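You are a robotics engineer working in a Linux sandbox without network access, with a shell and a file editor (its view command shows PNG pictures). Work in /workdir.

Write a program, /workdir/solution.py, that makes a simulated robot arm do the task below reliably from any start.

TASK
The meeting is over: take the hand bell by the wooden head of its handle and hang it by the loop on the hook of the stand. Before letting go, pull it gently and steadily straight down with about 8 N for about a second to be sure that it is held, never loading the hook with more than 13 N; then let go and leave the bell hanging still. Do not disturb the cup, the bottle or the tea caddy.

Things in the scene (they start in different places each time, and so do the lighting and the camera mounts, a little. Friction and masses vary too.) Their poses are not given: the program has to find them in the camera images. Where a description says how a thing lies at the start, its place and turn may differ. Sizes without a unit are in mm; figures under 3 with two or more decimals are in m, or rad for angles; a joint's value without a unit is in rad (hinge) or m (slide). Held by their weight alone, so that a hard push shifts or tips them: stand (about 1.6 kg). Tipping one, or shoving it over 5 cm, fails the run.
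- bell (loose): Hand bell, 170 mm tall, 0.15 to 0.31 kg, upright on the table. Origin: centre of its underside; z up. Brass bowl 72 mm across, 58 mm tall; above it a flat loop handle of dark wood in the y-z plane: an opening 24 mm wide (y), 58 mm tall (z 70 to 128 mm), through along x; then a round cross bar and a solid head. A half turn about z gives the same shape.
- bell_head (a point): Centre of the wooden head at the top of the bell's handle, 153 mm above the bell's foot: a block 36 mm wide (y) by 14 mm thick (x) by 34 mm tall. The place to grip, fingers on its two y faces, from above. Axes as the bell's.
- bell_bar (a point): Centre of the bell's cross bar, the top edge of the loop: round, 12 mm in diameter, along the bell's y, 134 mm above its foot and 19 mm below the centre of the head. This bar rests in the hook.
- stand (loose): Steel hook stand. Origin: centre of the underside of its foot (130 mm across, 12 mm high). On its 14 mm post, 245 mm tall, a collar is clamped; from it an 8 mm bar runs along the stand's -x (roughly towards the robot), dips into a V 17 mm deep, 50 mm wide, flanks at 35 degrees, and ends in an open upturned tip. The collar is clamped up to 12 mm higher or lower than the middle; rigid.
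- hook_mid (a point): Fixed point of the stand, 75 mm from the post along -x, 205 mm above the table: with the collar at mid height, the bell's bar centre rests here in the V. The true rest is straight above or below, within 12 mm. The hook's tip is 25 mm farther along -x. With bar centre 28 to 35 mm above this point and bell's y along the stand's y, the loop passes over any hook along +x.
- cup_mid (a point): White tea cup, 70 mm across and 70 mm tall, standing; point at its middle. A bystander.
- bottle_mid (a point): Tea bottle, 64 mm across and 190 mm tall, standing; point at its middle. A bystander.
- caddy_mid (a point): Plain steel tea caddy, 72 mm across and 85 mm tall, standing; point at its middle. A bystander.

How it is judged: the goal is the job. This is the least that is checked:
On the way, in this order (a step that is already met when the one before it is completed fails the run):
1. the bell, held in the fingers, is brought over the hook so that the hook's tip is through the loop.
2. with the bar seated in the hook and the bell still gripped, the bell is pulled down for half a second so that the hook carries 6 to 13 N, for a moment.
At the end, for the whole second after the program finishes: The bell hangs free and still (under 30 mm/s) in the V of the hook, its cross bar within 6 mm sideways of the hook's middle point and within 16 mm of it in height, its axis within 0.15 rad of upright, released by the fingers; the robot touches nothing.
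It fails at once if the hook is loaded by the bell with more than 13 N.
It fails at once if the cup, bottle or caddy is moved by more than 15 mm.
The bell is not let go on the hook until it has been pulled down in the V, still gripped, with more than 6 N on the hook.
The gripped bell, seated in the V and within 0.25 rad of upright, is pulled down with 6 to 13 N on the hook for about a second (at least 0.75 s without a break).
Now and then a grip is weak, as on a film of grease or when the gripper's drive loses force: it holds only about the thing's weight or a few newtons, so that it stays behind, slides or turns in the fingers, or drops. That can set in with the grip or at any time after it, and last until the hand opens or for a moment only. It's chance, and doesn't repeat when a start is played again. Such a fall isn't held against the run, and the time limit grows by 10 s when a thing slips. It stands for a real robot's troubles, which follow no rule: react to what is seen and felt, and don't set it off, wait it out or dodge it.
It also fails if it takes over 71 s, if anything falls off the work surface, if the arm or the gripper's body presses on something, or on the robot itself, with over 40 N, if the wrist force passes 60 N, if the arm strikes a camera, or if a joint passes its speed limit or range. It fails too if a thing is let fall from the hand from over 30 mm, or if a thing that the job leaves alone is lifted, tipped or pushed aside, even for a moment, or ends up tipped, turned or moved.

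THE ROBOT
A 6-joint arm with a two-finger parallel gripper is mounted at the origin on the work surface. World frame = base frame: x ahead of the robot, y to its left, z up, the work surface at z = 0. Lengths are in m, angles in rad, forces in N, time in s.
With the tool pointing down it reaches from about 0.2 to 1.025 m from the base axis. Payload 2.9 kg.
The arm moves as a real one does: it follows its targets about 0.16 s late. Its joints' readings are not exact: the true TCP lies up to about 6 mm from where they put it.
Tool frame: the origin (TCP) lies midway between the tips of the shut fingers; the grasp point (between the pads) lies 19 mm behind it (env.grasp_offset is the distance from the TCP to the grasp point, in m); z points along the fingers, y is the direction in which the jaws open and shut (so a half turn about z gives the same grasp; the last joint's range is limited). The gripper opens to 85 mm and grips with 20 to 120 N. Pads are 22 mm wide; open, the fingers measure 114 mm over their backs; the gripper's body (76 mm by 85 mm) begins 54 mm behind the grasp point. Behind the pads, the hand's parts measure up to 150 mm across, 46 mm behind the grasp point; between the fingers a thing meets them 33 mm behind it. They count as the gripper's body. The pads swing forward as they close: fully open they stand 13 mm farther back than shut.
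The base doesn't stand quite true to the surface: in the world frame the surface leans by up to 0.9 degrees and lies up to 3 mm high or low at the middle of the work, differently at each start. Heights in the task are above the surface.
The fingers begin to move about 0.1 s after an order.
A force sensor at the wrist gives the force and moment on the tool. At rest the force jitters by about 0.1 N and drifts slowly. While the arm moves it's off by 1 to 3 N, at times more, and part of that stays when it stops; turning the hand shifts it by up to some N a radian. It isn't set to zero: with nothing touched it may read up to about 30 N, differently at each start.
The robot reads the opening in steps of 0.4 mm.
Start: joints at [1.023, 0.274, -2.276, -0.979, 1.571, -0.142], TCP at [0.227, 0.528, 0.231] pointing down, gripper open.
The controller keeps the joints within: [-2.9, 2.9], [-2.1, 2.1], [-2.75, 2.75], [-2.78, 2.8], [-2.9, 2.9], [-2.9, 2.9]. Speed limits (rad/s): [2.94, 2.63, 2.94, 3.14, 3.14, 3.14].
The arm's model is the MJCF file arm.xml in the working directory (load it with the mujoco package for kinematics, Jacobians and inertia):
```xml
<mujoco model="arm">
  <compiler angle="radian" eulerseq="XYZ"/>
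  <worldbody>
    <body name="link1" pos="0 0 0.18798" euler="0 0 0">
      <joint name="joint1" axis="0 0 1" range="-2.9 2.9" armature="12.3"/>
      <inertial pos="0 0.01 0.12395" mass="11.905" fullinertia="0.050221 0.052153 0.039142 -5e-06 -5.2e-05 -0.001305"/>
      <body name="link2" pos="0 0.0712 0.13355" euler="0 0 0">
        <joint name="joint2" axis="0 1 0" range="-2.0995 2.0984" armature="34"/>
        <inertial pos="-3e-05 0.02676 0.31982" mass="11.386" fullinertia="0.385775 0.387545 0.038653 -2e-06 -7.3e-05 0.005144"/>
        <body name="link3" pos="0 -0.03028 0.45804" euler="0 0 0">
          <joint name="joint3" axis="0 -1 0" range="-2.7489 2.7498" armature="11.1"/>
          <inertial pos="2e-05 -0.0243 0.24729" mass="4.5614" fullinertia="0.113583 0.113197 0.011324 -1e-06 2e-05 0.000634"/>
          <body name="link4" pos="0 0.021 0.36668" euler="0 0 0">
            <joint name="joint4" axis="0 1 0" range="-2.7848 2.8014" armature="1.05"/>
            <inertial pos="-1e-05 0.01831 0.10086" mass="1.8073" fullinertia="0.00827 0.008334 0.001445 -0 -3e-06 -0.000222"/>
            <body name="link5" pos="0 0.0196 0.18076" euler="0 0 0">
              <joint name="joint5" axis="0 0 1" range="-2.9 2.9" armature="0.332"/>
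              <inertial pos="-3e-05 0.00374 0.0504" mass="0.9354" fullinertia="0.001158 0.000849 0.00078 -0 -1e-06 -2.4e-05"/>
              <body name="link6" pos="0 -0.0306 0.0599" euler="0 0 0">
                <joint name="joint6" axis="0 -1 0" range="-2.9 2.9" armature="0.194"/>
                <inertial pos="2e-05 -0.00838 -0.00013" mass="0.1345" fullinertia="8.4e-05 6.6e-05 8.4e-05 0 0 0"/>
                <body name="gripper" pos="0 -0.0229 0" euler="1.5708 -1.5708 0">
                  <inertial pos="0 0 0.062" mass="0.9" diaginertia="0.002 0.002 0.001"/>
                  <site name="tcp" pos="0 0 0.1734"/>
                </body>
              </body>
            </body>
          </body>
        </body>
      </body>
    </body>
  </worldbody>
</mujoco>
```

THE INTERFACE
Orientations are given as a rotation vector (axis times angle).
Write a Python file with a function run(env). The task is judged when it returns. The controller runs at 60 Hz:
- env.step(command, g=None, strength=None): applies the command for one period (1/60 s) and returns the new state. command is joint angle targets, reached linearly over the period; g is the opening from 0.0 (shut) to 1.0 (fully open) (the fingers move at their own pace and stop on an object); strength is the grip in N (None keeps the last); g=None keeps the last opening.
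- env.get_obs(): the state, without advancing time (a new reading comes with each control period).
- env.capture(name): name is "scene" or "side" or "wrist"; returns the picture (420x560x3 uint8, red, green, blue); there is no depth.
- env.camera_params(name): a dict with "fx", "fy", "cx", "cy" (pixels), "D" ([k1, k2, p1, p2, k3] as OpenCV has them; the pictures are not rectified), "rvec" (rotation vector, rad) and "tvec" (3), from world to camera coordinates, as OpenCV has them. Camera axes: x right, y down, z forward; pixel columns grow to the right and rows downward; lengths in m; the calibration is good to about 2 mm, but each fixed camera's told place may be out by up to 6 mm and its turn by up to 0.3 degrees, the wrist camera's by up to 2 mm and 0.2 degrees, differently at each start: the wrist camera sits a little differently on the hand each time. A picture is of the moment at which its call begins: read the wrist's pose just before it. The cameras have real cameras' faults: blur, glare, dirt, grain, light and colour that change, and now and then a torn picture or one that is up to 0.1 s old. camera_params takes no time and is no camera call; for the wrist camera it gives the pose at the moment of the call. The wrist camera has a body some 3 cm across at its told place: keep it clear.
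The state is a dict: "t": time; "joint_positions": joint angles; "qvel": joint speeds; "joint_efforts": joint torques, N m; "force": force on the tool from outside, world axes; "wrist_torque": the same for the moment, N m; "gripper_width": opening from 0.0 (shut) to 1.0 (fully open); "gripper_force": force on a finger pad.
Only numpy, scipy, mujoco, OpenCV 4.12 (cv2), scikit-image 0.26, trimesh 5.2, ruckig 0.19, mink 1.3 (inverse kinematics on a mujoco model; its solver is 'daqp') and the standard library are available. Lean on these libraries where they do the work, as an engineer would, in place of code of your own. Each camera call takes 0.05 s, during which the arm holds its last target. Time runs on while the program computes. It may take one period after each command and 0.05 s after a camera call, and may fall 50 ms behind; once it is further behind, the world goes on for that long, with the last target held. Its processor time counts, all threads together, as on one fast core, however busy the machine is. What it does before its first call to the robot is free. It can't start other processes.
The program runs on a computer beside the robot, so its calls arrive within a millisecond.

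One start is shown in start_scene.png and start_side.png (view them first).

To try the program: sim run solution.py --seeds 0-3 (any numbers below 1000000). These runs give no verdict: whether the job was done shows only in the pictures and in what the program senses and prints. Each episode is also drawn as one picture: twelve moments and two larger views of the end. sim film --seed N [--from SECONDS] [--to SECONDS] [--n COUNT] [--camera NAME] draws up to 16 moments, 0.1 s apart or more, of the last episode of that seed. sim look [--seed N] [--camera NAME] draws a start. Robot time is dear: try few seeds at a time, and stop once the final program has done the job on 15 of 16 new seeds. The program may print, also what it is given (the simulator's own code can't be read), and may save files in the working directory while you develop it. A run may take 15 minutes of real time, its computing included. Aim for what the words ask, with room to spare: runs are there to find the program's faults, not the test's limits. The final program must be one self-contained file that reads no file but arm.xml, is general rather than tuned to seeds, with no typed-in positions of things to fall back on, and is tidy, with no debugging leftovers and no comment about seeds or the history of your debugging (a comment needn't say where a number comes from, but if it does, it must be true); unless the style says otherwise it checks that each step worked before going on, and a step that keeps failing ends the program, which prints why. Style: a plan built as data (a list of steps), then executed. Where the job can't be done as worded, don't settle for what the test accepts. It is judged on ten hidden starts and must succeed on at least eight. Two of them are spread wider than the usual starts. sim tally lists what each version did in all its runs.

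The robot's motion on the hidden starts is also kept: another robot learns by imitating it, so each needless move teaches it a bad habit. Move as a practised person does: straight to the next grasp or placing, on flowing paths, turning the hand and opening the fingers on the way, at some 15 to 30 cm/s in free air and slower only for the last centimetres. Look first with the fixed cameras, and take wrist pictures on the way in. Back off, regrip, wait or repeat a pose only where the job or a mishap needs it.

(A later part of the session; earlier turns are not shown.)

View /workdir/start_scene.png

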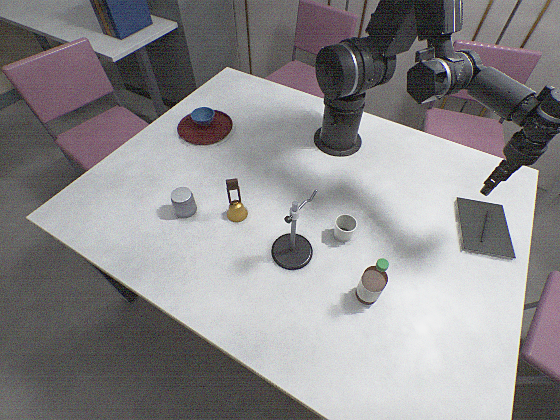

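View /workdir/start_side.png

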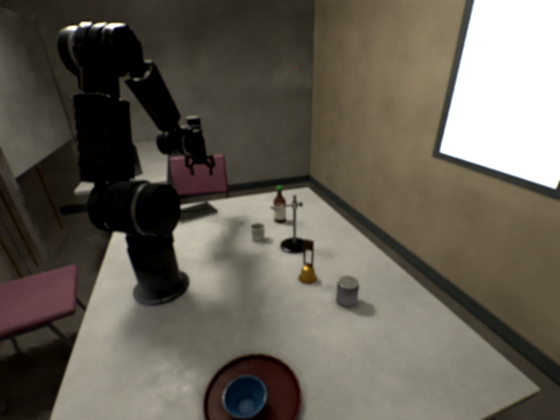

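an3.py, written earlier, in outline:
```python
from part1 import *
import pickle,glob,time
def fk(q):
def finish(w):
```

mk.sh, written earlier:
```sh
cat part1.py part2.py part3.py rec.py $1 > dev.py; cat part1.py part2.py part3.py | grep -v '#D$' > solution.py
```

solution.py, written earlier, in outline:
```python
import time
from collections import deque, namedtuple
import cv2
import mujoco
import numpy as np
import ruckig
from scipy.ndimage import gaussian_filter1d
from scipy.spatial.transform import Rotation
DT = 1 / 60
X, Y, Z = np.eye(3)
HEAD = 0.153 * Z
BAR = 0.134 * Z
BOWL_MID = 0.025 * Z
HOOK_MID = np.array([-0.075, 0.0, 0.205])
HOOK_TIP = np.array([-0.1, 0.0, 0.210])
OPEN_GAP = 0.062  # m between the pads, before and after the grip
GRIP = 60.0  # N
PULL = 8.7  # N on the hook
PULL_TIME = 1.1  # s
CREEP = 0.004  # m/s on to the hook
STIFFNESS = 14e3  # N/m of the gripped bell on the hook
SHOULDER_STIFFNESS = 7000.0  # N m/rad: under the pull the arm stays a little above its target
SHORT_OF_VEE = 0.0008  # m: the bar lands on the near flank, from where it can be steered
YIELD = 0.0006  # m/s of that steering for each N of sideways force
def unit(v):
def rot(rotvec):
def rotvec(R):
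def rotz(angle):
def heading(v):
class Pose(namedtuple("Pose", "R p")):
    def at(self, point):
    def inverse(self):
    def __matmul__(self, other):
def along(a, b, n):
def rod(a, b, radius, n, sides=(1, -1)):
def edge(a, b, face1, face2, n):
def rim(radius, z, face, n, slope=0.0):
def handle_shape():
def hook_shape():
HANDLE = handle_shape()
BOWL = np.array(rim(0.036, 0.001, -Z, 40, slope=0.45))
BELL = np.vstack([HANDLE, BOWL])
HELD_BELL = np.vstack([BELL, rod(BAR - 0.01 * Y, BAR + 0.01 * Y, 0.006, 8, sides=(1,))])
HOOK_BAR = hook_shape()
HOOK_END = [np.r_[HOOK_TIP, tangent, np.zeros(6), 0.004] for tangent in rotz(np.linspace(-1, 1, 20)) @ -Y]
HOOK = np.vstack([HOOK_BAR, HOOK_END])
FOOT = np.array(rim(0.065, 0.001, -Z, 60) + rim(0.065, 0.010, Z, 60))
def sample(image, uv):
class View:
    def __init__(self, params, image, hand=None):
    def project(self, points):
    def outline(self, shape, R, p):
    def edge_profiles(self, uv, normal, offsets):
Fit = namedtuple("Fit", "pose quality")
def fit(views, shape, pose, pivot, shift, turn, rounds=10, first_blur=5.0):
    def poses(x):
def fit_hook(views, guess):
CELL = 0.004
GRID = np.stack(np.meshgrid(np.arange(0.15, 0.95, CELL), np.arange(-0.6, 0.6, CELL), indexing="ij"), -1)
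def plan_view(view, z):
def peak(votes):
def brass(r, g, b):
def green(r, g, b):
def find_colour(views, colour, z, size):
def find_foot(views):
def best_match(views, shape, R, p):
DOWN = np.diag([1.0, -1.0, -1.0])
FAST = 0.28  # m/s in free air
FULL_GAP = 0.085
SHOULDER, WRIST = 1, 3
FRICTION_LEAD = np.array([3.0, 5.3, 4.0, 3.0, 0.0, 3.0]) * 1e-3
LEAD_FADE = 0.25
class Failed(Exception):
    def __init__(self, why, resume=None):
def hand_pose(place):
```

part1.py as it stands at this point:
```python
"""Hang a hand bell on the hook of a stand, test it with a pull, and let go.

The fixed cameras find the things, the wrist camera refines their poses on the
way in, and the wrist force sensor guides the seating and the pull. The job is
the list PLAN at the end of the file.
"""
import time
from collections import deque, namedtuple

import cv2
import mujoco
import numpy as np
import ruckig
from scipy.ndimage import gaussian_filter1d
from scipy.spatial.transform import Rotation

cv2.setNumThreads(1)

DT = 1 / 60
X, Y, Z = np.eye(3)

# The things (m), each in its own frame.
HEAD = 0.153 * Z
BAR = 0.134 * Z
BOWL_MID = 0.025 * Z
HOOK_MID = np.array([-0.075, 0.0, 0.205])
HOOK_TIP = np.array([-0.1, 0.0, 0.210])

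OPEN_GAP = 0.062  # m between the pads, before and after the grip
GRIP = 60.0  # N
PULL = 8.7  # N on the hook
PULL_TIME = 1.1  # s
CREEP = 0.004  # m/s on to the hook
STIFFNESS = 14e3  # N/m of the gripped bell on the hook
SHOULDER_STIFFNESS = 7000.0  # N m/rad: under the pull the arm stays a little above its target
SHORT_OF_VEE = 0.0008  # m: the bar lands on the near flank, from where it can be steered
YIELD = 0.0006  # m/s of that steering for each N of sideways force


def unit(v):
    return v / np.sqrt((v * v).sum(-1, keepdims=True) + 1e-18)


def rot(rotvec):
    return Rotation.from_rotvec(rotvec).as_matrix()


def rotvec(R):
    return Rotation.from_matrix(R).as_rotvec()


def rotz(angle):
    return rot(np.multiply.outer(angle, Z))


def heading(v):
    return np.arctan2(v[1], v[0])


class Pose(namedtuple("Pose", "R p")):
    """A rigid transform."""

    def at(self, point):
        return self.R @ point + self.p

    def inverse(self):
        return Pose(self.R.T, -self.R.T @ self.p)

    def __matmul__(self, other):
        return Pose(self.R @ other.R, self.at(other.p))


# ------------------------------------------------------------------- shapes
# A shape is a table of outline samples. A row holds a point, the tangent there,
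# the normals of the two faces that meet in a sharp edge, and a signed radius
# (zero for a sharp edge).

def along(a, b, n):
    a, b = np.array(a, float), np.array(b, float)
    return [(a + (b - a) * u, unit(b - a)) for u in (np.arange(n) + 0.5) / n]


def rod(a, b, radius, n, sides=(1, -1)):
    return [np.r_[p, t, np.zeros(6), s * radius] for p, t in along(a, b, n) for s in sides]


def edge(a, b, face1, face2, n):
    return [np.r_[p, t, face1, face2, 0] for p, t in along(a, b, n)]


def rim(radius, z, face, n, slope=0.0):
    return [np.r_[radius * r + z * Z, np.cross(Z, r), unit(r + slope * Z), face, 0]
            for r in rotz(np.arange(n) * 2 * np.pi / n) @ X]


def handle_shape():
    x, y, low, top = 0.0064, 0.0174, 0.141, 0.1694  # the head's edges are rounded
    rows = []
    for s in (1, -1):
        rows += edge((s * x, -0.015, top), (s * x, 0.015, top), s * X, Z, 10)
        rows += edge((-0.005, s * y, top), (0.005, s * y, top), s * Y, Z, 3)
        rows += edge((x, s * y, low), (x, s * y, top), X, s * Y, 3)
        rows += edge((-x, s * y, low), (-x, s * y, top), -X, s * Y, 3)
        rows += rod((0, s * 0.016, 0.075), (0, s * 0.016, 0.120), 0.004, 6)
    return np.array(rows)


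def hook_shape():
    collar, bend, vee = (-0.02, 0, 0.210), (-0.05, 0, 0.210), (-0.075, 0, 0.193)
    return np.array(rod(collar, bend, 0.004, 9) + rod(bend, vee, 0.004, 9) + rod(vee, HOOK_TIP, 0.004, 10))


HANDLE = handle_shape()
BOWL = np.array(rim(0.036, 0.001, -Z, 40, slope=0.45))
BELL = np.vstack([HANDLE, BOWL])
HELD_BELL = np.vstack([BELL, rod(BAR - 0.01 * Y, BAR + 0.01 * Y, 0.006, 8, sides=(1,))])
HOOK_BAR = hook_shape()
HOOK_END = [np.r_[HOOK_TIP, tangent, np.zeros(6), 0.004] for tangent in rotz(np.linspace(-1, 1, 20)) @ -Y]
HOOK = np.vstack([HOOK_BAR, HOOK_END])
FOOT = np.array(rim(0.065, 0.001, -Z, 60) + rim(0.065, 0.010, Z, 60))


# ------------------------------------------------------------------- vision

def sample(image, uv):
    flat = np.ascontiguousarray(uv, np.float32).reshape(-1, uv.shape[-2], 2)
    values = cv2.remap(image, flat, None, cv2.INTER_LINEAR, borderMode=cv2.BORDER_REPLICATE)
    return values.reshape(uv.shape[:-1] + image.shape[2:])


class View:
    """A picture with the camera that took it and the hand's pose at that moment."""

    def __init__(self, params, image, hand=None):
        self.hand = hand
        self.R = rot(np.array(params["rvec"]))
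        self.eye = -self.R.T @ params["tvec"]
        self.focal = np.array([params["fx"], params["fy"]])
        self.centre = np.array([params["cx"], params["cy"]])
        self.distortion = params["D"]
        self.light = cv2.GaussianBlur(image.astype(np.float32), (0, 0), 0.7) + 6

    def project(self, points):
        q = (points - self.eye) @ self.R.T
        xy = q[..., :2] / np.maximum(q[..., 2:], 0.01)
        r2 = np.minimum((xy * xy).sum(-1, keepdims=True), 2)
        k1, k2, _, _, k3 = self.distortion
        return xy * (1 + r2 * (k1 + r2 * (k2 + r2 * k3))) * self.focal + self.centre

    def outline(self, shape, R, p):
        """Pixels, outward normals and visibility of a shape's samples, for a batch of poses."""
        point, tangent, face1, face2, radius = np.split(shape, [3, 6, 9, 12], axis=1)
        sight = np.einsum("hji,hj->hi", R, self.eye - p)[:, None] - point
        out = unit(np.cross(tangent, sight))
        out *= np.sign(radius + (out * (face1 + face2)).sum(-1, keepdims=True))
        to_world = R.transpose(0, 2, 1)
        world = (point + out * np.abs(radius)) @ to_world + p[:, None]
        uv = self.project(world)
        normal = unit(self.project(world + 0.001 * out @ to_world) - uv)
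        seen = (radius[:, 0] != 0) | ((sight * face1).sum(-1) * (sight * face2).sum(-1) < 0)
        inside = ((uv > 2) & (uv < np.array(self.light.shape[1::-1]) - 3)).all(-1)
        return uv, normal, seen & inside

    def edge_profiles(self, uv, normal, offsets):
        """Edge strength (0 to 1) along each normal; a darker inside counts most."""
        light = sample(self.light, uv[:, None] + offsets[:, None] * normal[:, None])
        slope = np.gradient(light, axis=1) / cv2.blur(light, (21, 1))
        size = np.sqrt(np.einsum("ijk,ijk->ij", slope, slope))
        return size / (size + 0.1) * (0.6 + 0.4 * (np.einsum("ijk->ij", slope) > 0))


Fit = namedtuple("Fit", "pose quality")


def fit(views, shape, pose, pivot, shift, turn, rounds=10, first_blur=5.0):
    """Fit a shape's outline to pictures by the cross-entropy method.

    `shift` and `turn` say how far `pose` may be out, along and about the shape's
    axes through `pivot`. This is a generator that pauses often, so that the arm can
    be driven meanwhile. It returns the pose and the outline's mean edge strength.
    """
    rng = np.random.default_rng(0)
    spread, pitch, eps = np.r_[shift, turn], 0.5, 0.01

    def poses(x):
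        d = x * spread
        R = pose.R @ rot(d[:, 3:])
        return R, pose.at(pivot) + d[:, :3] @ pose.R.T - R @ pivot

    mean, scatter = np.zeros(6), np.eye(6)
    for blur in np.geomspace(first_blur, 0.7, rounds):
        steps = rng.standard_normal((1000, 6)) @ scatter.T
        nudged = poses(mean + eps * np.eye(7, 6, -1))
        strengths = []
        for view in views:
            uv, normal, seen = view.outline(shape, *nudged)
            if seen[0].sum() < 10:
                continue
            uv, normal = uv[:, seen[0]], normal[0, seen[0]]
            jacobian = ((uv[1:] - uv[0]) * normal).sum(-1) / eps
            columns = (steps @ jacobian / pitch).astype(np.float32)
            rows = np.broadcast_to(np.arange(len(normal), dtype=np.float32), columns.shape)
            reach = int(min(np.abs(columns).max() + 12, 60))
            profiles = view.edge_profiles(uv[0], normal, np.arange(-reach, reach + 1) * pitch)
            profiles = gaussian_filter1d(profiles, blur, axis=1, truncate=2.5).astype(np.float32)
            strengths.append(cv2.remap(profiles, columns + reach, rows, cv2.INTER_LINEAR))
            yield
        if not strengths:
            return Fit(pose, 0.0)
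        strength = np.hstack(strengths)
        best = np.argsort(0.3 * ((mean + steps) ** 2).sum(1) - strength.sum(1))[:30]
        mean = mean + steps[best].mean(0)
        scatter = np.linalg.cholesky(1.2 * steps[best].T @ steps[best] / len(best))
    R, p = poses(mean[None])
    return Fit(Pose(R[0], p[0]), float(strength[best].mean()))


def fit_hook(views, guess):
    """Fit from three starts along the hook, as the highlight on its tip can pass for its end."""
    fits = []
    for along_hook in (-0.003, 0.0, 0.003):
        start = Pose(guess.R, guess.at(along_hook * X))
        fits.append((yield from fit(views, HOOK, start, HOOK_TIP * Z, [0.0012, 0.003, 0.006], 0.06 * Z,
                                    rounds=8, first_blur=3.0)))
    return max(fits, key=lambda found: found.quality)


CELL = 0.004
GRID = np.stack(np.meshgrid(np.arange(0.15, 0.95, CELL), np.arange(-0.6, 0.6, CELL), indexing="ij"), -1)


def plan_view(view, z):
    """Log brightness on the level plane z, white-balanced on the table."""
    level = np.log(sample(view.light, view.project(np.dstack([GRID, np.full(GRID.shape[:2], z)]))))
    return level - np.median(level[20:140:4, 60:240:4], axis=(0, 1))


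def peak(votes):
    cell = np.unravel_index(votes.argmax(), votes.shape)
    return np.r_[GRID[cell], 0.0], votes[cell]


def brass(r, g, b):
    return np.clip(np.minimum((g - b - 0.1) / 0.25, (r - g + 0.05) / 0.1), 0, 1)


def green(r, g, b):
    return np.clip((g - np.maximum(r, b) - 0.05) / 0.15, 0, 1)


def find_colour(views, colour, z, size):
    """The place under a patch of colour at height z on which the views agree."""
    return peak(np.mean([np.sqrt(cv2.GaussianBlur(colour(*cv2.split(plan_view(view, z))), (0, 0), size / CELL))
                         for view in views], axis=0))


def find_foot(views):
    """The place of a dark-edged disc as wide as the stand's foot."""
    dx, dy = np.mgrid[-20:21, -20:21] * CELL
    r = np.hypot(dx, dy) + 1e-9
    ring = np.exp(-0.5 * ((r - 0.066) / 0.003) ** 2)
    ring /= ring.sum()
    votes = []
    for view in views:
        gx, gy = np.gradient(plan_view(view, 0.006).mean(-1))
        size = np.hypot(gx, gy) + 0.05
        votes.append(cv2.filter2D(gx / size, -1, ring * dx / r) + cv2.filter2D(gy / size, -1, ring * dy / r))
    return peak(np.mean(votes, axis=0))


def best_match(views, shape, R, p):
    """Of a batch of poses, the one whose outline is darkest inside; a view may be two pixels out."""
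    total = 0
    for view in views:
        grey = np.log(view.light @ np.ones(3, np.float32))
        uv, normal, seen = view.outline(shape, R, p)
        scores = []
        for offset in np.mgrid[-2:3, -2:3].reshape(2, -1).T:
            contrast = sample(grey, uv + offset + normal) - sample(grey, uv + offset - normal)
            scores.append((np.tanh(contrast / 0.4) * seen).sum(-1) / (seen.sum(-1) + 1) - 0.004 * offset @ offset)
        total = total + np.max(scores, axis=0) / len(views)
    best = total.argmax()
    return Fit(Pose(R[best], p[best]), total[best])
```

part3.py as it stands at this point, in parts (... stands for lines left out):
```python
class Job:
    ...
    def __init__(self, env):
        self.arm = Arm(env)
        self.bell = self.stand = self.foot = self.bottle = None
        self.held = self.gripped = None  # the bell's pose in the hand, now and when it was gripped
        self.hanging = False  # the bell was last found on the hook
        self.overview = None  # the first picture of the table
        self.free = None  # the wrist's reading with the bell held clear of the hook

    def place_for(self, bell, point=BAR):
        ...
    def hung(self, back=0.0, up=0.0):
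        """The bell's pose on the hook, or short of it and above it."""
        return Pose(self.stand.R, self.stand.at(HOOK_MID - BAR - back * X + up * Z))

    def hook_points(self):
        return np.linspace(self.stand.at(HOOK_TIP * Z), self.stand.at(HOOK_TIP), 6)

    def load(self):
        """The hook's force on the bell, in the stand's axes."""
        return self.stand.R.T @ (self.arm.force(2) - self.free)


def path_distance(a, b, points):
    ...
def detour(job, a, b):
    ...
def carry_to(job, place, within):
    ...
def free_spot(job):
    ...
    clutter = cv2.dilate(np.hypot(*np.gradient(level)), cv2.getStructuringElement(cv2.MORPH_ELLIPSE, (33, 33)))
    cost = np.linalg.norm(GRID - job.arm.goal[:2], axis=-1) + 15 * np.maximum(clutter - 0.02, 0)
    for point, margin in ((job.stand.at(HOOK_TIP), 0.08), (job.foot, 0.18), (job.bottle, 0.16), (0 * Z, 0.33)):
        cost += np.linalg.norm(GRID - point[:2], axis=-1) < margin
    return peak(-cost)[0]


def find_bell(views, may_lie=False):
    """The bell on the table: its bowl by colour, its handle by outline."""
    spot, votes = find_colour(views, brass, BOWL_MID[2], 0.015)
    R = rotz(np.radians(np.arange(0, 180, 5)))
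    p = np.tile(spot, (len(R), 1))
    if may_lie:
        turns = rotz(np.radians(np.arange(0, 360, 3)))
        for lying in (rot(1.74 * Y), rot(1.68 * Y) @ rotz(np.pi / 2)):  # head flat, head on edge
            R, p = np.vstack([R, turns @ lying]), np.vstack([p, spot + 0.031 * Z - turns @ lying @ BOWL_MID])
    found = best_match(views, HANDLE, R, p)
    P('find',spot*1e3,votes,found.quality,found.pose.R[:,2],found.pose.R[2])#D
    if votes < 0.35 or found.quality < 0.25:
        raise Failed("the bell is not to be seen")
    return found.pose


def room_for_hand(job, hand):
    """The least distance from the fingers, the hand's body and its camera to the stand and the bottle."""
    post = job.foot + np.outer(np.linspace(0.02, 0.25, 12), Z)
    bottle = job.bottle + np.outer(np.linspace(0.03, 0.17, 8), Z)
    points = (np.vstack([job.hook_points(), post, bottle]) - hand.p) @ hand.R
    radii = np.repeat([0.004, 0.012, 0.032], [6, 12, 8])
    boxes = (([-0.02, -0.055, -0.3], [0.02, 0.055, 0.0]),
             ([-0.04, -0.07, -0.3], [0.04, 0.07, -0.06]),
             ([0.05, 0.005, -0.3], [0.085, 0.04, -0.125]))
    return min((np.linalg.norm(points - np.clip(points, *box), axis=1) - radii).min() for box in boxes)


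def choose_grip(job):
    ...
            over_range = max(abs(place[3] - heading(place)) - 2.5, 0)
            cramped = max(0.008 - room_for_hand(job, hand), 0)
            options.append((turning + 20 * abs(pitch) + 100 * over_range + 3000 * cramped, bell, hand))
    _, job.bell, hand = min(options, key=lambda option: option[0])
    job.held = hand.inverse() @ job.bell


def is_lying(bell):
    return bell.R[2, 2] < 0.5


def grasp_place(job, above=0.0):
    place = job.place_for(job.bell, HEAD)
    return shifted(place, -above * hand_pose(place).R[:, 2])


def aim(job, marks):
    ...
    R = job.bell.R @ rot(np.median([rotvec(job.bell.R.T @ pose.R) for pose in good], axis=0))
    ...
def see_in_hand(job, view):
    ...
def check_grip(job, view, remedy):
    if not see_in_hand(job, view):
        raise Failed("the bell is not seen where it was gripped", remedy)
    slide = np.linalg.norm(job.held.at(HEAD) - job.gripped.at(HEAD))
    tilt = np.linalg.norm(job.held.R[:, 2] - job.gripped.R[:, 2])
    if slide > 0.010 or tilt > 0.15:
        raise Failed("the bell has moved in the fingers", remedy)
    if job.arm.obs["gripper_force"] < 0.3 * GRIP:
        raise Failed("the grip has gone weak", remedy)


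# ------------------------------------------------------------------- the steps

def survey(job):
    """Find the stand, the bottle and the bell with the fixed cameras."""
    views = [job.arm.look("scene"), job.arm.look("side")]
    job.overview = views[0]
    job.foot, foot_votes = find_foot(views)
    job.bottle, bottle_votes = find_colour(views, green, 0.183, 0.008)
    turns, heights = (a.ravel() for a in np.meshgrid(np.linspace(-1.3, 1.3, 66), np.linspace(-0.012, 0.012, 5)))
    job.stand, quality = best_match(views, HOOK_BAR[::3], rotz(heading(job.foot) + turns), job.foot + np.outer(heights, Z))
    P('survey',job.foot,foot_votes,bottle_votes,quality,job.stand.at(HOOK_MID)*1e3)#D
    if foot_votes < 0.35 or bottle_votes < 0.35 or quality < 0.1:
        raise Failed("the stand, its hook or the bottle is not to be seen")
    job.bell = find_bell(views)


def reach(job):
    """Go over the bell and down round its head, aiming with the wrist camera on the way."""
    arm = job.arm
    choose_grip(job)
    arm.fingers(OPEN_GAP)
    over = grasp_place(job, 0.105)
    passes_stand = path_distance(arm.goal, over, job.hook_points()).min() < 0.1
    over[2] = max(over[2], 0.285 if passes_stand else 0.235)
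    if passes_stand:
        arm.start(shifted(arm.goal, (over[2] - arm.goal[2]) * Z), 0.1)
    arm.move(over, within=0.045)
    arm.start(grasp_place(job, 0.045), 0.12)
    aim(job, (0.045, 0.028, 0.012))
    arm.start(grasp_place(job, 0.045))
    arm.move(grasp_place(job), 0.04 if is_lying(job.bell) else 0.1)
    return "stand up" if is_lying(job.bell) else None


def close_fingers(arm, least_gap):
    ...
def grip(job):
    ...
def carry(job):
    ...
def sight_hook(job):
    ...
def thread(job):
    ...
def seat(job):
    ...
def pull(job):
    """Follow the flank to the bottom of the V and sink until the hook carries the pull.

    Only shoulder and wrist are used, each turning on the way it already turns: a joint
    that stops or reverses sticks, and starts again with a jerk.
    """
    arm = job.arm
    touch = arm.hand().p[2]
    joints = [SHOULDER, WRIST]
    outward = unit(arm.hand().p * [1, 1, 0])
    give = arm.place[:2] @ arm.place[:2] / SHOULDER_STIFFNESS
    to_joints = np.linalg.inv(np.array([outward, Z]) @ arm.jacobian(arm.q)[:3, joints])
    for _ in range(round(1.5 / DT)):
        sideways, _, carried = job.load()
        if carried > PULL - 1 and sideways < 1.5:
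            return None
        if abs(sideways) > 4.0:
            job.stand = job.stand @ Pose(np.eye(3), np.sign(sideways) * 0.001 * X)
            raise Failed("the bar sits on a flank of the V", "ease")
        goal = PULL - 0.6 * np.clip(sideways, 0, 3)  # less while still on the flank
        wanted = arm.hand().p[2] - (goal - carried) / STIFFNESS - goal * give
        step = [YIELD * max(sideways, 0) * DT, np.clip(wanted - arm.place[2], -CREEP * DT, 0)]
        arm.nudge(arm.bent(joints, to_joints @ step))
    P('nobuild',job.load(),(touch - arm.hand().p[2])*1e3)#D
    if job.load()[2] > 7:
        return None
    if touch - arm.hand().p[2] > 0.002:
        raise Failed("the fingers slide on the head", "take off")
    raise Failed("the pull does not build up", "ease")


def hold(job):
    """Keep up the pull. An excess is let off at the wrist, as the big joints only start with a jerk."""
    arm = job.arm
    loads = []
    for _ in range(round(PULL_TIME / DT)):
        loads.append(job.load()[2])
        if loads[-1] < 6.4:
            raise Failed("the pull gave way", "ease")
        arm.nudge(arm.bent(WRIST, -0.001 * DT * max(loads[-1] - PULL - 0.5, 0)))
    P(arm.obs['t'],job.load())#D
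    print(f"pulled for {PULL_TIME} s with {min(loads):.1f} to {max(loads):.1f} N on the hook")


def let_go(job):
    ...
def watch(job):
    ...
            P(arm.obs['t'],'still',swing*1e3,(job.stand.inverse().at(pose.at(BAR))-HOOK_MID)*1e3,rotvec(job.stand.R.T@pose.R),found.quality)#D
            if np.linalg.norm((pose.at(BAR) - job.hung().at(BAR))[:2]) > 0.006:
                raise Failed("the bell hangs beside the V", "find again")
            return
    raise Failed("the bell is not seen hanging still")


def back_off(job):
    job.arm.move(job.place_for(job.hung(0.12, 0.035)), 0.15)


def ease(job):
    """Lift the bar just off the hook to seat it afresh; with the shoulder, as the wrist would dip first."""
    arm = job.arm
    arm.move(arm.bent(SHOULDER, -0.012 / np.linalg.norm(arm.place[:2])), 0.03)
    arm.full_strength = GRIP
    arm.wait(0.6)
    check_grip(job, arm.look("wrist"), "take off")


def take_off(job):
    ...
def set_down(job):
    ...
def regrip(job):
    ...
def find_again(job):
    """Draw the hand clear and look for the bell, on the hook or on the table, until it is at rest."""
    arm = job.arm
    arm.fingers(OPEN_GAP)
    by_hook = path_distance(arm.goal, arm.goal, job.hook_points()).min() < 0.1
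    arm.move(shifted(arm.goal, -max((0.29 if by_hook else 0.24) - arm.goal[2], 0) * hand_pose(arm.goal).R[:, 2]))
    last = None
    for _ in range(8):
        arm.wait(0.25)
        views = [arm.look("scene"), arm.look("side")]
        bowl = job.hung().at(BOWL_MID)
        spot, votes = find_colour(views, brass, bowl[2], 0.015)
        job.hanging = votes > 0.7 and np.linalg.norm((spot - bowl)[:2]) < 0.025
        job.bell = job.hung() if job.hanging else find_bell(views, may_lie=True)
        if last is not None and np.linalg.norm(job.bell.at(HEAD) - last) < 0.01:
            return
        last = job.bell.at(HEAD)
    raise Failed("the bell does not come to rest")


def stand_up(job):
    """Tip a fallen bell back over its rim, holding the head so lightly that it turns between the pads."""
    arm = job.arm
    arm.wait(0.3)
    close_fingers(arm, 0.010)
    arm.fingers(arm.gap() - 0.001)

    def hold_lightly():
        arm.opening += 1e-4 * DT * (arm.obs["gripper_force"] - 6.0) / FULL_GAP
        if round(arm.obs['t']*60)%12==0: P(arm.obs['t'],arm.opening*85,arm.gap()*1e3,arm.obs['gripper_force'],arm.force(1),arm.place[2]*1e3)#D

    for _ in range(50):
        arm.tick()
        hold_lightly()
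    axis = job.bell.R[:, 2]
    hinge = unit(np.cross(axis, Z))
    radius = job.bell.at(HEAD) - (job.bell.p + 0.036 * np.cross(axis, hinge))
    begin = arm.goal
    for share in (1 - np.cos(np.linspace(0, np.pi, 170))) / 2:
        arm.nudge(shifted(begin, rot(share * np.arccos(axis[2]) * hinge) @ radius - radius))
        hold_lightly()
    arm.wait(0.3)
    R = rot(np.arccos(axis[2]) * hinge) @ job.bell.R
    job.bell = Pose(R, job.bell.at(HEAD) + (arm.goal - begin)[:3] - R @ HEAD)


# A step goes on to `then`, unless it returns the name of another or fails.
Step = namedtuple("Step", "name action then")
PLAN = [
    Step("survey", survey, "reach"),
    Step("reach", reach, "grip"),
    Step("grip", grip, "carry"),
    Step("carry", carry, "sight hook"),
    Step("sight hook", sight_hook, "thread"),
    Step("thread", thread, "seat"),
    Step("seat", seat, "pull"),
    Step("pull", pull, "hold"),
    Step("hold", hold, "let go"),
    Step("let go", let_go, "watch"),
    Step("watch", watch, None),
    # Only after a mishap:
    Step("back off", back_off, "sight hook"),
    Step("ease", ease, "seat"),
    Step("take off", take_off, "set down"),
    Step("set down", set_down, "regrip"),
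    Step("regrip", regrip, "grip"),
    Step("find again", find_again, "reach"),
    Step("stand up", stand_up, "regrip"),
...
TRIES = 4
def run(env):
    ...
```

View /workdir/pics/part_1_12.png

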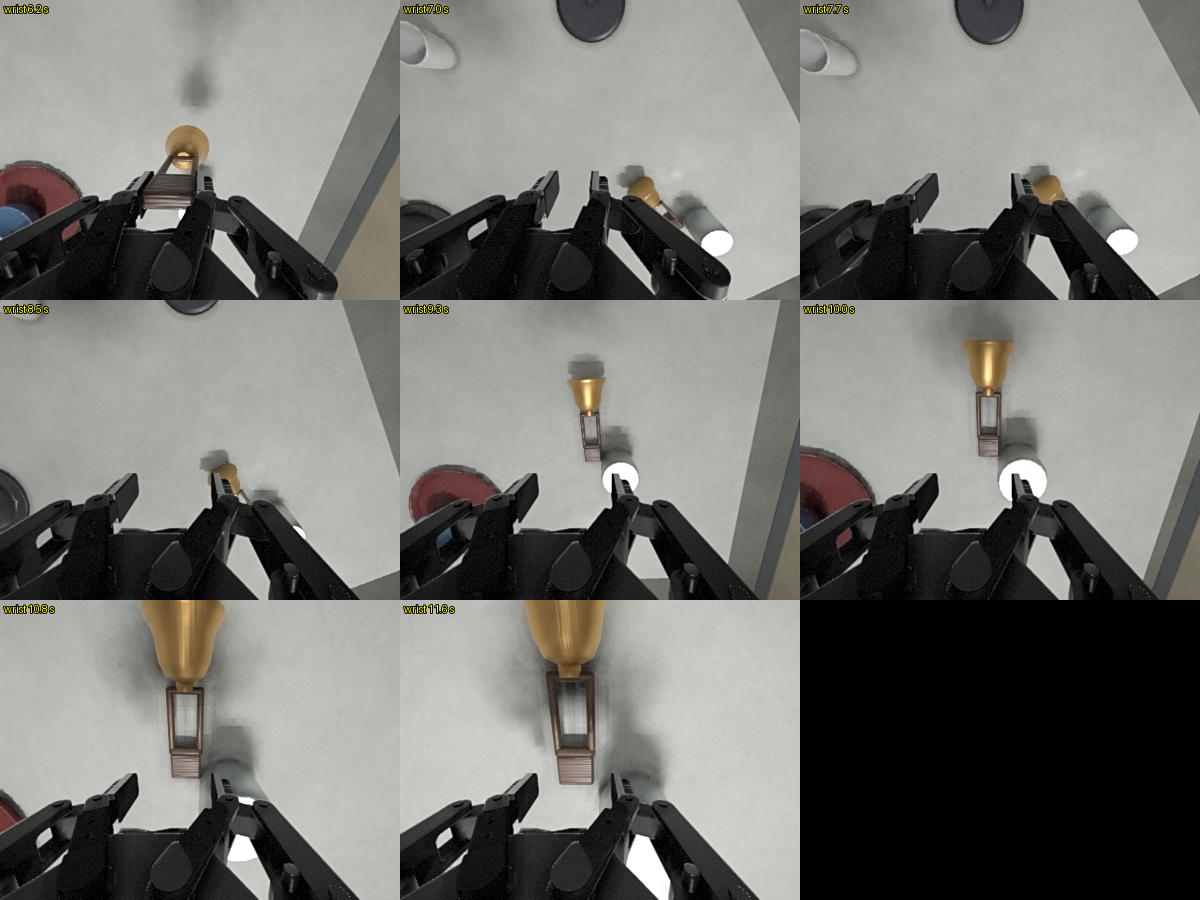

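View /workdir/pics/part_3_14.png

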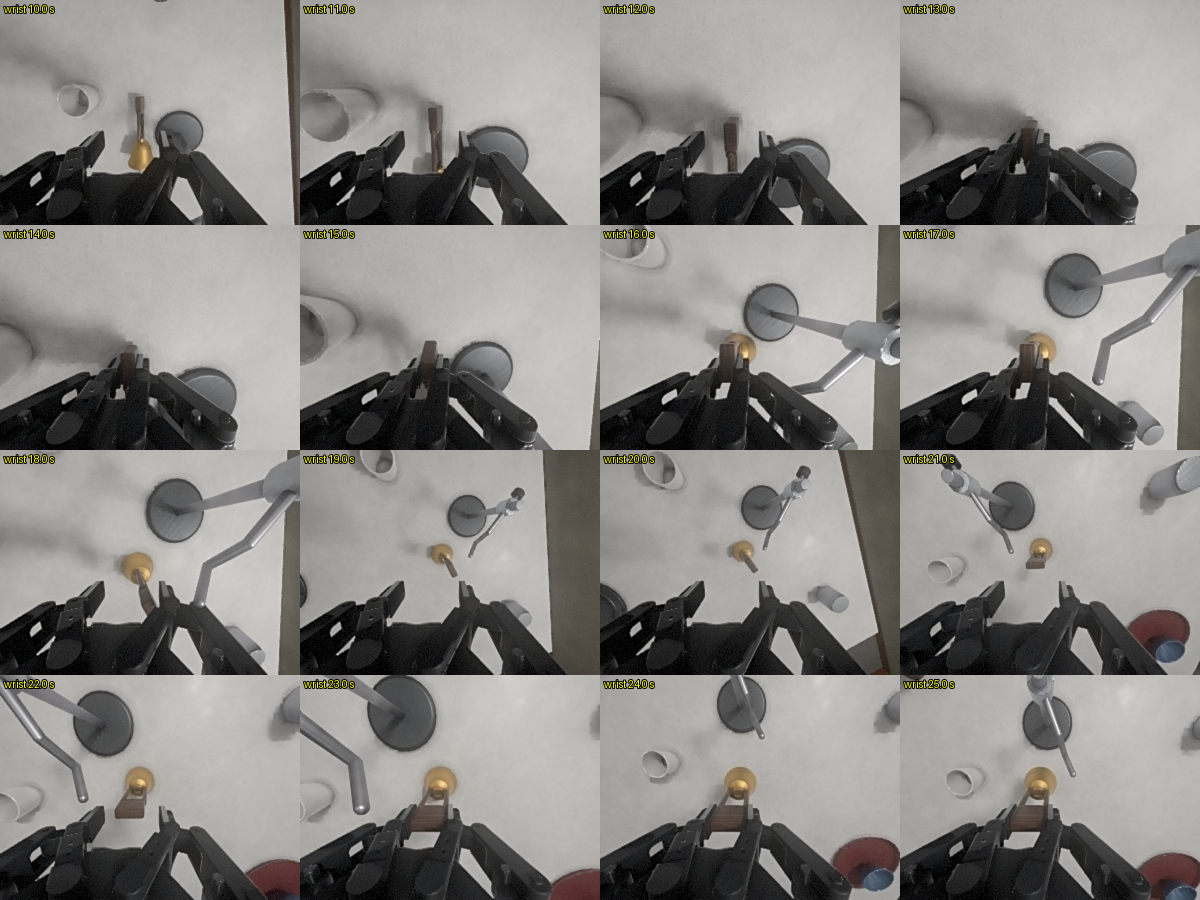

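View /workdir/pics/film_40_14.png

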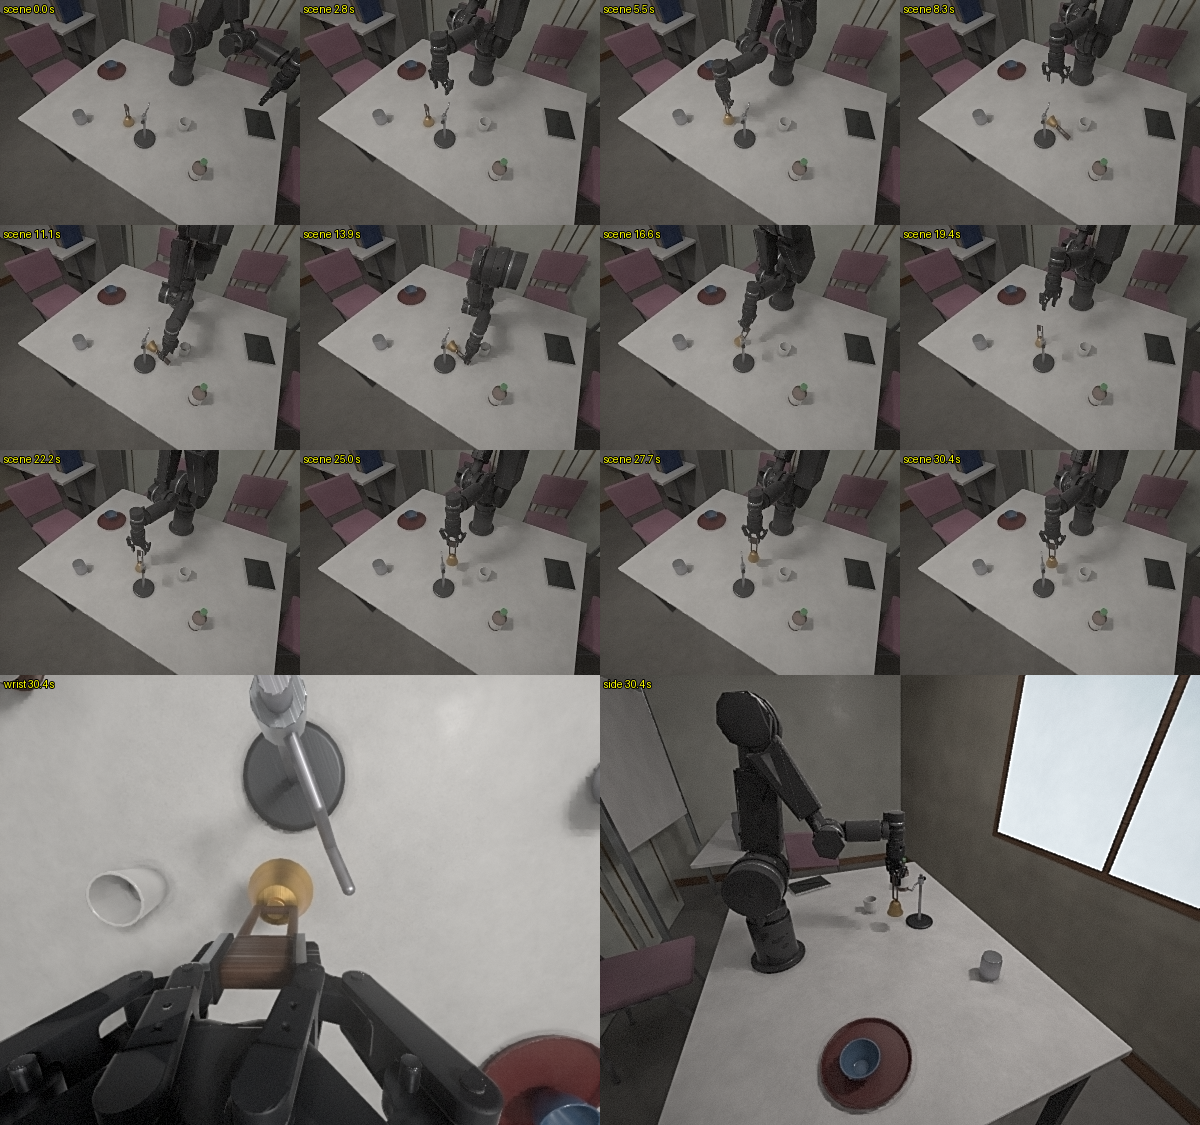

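```bash
cd /workdir; python - <<'E'
def rep(a,b,new):
    global s
    i=s.index(a);j=s.index(b,i) if b else len(s);s=s[:i]+new+s[j:]
def sub(a,b):
    global s
    assert a in s,a
    s=s.replace(a,b)
s=open('part1.py').read()
rep('def find_foot','def best_match','''def ring_votes(views, radius, z, dark_inside):
    """For each place, how well the views show a circular edge round it at height z."""
    dx, dy = np.mgrid[-20:21, -20:21] * CELL
    ring = np.exp(-0.5 * ((np.hypot(dx, dy) - radius) / 0.003) ** 2)
    order = 1 if dark_inside else 2  # doubled angles make an edge count either way round
    kernel = ring / ring.sum() * np.exp(1j * order * np.arctan2(dy, dx))
    votes = []
    for view in views:
        gx, gy = np.gradient(plan_view(view, z).mean(-1))
        size, angle = np.hypot(gx, gy), order * np.arctan2(gy, gx)
        size /= size + 0.05
        votes.append(cv2.filter2D(size * np.cos(angle), -1, kernel.real)
                     + cv2.filter2D(size * np.sin(angle), -1, kernel.imag))
    return np.mean(votes, axis=0)


def find_pots(views, others):
    """The places of the cup, the caddy and the next thing most like them, by their rims and feet."""
    votes = np.maximum(ring_votes(views, 0.034, 0.070, False), ring_votes(views, 0.035, 0.085, False))
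    votes += 0.5 * ring_votes(views, 0.032, 0.0, False)
    places = []
    for _ in range(3):
        for taken in others + places:
            votes[np.linalg.norm(GRID - taken[:2], axis=-1) < 0.08] = -1
        places.append(peak(votes)[0])
    return np.array(places)


''')
open('part1.py','w').write(s)
s=open('part3.py').read()
sub("self.foot = self.bottle = None","self.foot = self.bottle = self.pots = None\n        self.grip_point = HEAD")
sub('''    def load(self)''','''    def obstacles(self):
        """Everything that must not be touched, as centres and radii of balls."""
        def column(place, low, high):
            return place + np.outer(np.arange(low, high, 0.015), Z)

        disc = self.foot + rotz(np.arange(0, 6.2, 0.4)) @ X * 0.053
        parts = [(self.hook_points(), 0.008), (column(self.foot, 0.0, 0.25), 0.016), (disc, 0.013),
                 (column(self.bottle, 0.01, 0.17), 0.033)] + [(column(pot, 0.0, 0.07), 0.038) for pot in self.pots]
        return np.vstack([c for c, _ in parts]), np.concatenate([np.full(len(c), r) for c, r in parts])

    def load(self)''')
rep('def room_for_hand','def is_lying','''def room_for_hand(obstacles, hand):
    """The least distance from pads, finger links, body, camera and wrist to the obstacles."""
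    centres, radii = obstacles
    points = (centres - hand.p) @ hand.R
    boxes = (([-0.012, -0.047, -0.25], [0.012, 0.047, 0.0]),
             ([-0.02, -0.072, -0.25], [0.02, 0.072, -0.04]),
             ([-0.04, -0.045, -0.25], [0.04, 0.045, -0.07]),
             ([0.04, 0.005, -0.25], [0.085, 0.04, -0.125]))
    distances = [np.linalg.norm(points - np.clip(points, *box), axis=1) for box in boxes]
    wrist = hand.at(-0.196 * Z) - np.outer(np.linspace(0, 0.24, 7), unit(hand.p * [1, 1, 0]))
    distances += list(np.linalg.norm(centres - wrist[:, None], axis=-1) - 0.055)
    return (distances - radii).min()


def choose_grip(job):
    """Settle how to hold the bell: with room for the hand and the least turning, upright if possible.

    A fallen bell whose head is hemmed in is taken lower on the handle, to be dragged clear.
    """
    lying, obstacles = is_lying(job.bell), job.obstacles()
    points = (HEAD, 0.095 * Z) if lying else (HEAD,)
    pitches = (0.0, 0.3, -0.3) if lying else (0.0, 0.3, -0.3, 0.55, -0.55)
    options = []
    for flip, point, pitch in product((0.0, np.pi), points, pitches):
        bell = job.bell @ Pose(rotz(flip), 0 * Z)
        yaw = heading(-bell.R[:, 2]) + flip if lying else heading(bell.R[:, 0])
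        R = rotz(yaw) @ rot(pitch * Y) @ DOWN
        hand = Pose(R, bell.at(point) + (0.006 if lying else 0.017) * R[:, 2])
        place, room = place_of(hand), room_for_hand(obstacles, hand)
        cost = abs(place[3] - job.arm.goal[3]) + abs(place[3] - heading(job.stand.R[:, 0]))
        cost += 100 * max(abs(place[3] - heading(place)) - 2.5, 0)  # the last joint's range
        cost += 3000 * max((0.012 if lying else 0.002) - room, 0) + 25 * abs(pitch) + 15 * (point is not HEAD)
        cost += 1.5 * flip * lying  # a fallen bell is seen best with the camera over its bowl
        options.append((cost, room, bell, point, hand))
    _, room, job.bell, job.grip_point, hand = min(options, key=lambda option: option[0])
    P('choose',room*1e3,job.grip_point[2],place_of(hand))#D
    if room < -0.015:
        raise Failed("there is no room for the hand round the bell", "find again")
    job.held = hand.inverse() @ job.bell


''')
sub("place = job.place_for(job.bell, HEAD)","place = job.place_for(job.bell, job.grip_point)")
rep('def survey','def reach','''def survey(job):
    """Find everything with the fixed cameras."""
    views = [job.arm.look("scene"), job.arm.look("side")]
    job.overview = views[0]
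    job.foot, job.stand = find_stand(views)
    job.bell = find_bell(views)
    job.bottle, votes = find_colour(views, green, 0.183, 0.008)
    if votes < 0.35:
        raise Failed("the bottle is not to be seen")
    job.pots = find_pots(views, [job.foot, job.bell.p, job.bottle])


''')
sub('def find_bell','''def find_stand(views):
    """The stand's foot, and its pose with the hook's heading and height."""
    foot, votes = peak(ring_votes(views, 0.066, 0.006, True))
    turns, heights = (a.ravel() for a in np.meshgrid(np.linspace(-1.3, 1.3, 66), np.linspace(-0.012, 0.012, 5)))
    hook = best_match(views, HOOK_BAR[::3], rotz(heading(foot) + turns), foot + np.outer(heights, Z))
    P('survey',foot,votes,hook.quality,hook.pose.at(HOOK_MID)*1e3)#D
    if votes < 0.35 or hook.quality < 0.1:
        raise Failed("the stand or its hook is not to be seen")
    return foot, hook.pose


def find_bell''')
sub('''def back_off(job):
    job.arm.move(job.place_for(job.hung(0.12, 0.035)), 0.15)
''','''def back_off(job):
    """Draw back from the hook and find it afresh."""
    arm = job.arm
    arm.move(job.place_for(job.hung(0.12, 0.04)), 0.15)
    job.foot, job.stand = find_stand([arm.look("scene"), arm.look("side")])
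    carry_to(job, job.place_for(job.hung(0.12, 0.04)), within=0.0)
''')
sub('''    if job.arm.obs["gripper_force"] < 0.3 * GRIP:
        raise Failed("the grip has gone weak", remedy)
''','''    check_squeeze(job.arm, remedy)


def check_squeeze(arm, remedy):
    if arm.obs["gripper_force"] < 0.4 * GRIP:
        raise Failed("the grip has gone weak", remedy)
''')
sub('''        sideways, _, carried = job.load()
''','''        check_squeeze(arm, "ease")
        sideways, _, carried = job.load()
''')
sub("max(loads[-1] - PULL - 0.5, 0)","max(loads[-1] - 10.5, 0)")
sub("-0.012 / np.linalg.norm","-0.005 / np.linalg.norm")
sub('''    check_grip(job, arm.look("wrist"), "take off")
''','''    check_grip(job, arm.look("wrist"), "take off")
    arm.move(job.place_for(job.hung(SHORT_OF_VEE, 0.012)), 0.05)
''')
rep('def stand_up','# A step goes','''def tipping_arc(bell, shares):
    """Turns of a fallen bell, and shifts of its head, at these shares of the way up over its rim."""
    axis = bell.R[:, 2]
    hinge = unit(np.cross(axis, Z))
    radius = bell.R @ HEAD - 0.036 * np.cross(axis, hinge)
    turns = rot(np.outer(shares, np.arccos(axis[2]) * hinge))
    return turns, turns @ radius - radius


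def drag_clear(job):
    """Take hold of a fallen bell and, if need be, drag it to where there is room to stand it up."""
    arm, bell = job.arm, job.bell
    hand, obstacles = hand_pose(arm.goal), job.obstacles()
    arc = tipping_arc(bell, np.linspace(0, 1, 7))[1] + bell.R @ (HEAD - job.grip_point)
    body = np.array([bell.at(z * Z) for z in (0.01, 0.07, 0.11, 0.155)])

    def cost(drag):
        stages = np.outer([1 / 3, 2 / 3, 1], drag)
        rooms = [room_for_hand(obstacles, Pose(hand.R, hand.p + shift)) for shift in (*stages, *(drag + arc))]
        gaps = np.linalg.norm((body + stages[:, None])[:, :, None] - obstacles[0], axis=-1) - obstacles[1]
        rooms += list((gaps.min(-1) - [0.035, 0.02, 0.02, 0.02]).ravel())
        end = hand.p + drag + arc[-1]
        rooms += [path_distance(end, end, job.hook_points()).min() - 0.08,
                  min(np.linalg.norm(end[:2]), np.linalg.norm((hand.p + drag)[:2])) - 0.28]
        return np.linalg.norm(drag) + 20 * np.maximum(0.015 - np.array(rooms), 0).sum()

    drags = [length * way for length in (0.04, 0.08, 0.13) for way in rotz(np.arange(12) * np.pi / 6) @ X]
    drag = min([0 * X] + drags, key=cost)
    P('drag',drag*1e3,cost(drag),cost(0*X))#D
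    arm.wait(0.3)
    close_fingers(arm, 0.005)
    if drag.any():
        arm.move(shifted(arm.goal, 0.008 * Z), 0.05, within=0.002)
        arm.move(shifted(arm.goal, drag), 0.08, within=0.005)
        arm.move(shifted(arm.goal, -0.006 * Z), 0.05)
        job.bell = Pose(bell.R, bell.p + drag)
    return None if job.grip_point is HEAD else "find again"


def stand_up(job):
    """Tip a fallen bell back over its rim, holding the head so lightly that it turns between the pads."""
    arm, begin = job.arm, job.arm.goal
    arm.fingers(arm.gap() - 0.0006)
    shares = np.r_[np.zeros(45), (1 - np.cos(np.linspace(0, np.pi, 150))) / 2, np.ones(20)]
    turns, shifts = tipping_arc(job.bell, shares)
    for shift in shifts:
        arm.opening = max(arm.opening + 1e-4 * DT * (arm.obs["gripper_force"] - 6.0) / FULL_GAP, 0)
        arm.nudge(shifted(begin, shift))
    P(arm.obs['t'],'stood',arm.gap()*1e3,arm.obs['gripper_force'])#D
    R = turns[-1] @ job.bell.R
    job.bell = Pose(R, job.bell.at(HEAD) + shifts[-1] - R @ HEAD)


''')
sub('''    Step("stand up"''','''    Step("drag clear", drag_clear, "stand up"),
    Step("stand up"''')
sub('return "stand up" if','return "drag clear" if')
sub('''    by_hook =''','''    arm.wait(0.25)
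    by_hook =''')
open('part3.py','w').write(s)
s=open('part1.py').read()
sub("namedtuple\n\n","namedtuple\nfrom itertools import product\n\n")
open('part1.py','w').write(s)
E
sh mk.sh; cat > an9.py <<'E'
from an3 import *
import solution as S
T=[]
for fn in sorted(glob.glob('data/r_*')):
    L,P=pickle.load(open(fn,'rb'))
    class A:
        it=iter(P)
        def look(s,n): p=next(s.it);return View(p[1],p[2])
    class J: arm=A()
    t=time.process_time();S.survey(J);print(round(time.process_time()-t,2),end=' ');J.arm.goal=J.stand.at(HOOK_MID-.09*X);sp=S.free_spot(J)
    im=P[0][2].copy()
    for p,c in zip([*(J.pots+.04*Z),sp],[(255,0,0),(255,0,0),(255,255,0),(0,0,255)]): cv2.circle(im,tuple(J.overview.project(p).astype(int)),4,c,-1)
    T.append(im[90:350,90:450,::-1])
T=T[-20:];T+=[T[0]*0]*(-len(T)%4)
cv2.imwrite('v.png',np.vstack([np.hstack(T[i:i+4]) for i in range(0,len(T),4)]))
E
python an9.py
```

View /workdir/v.png

```text
0.17 0.18 0.17 0.17 0.17 0.19 0.18 0.18 0.16 0.16 0.16 0.16 0.16 0.16
```

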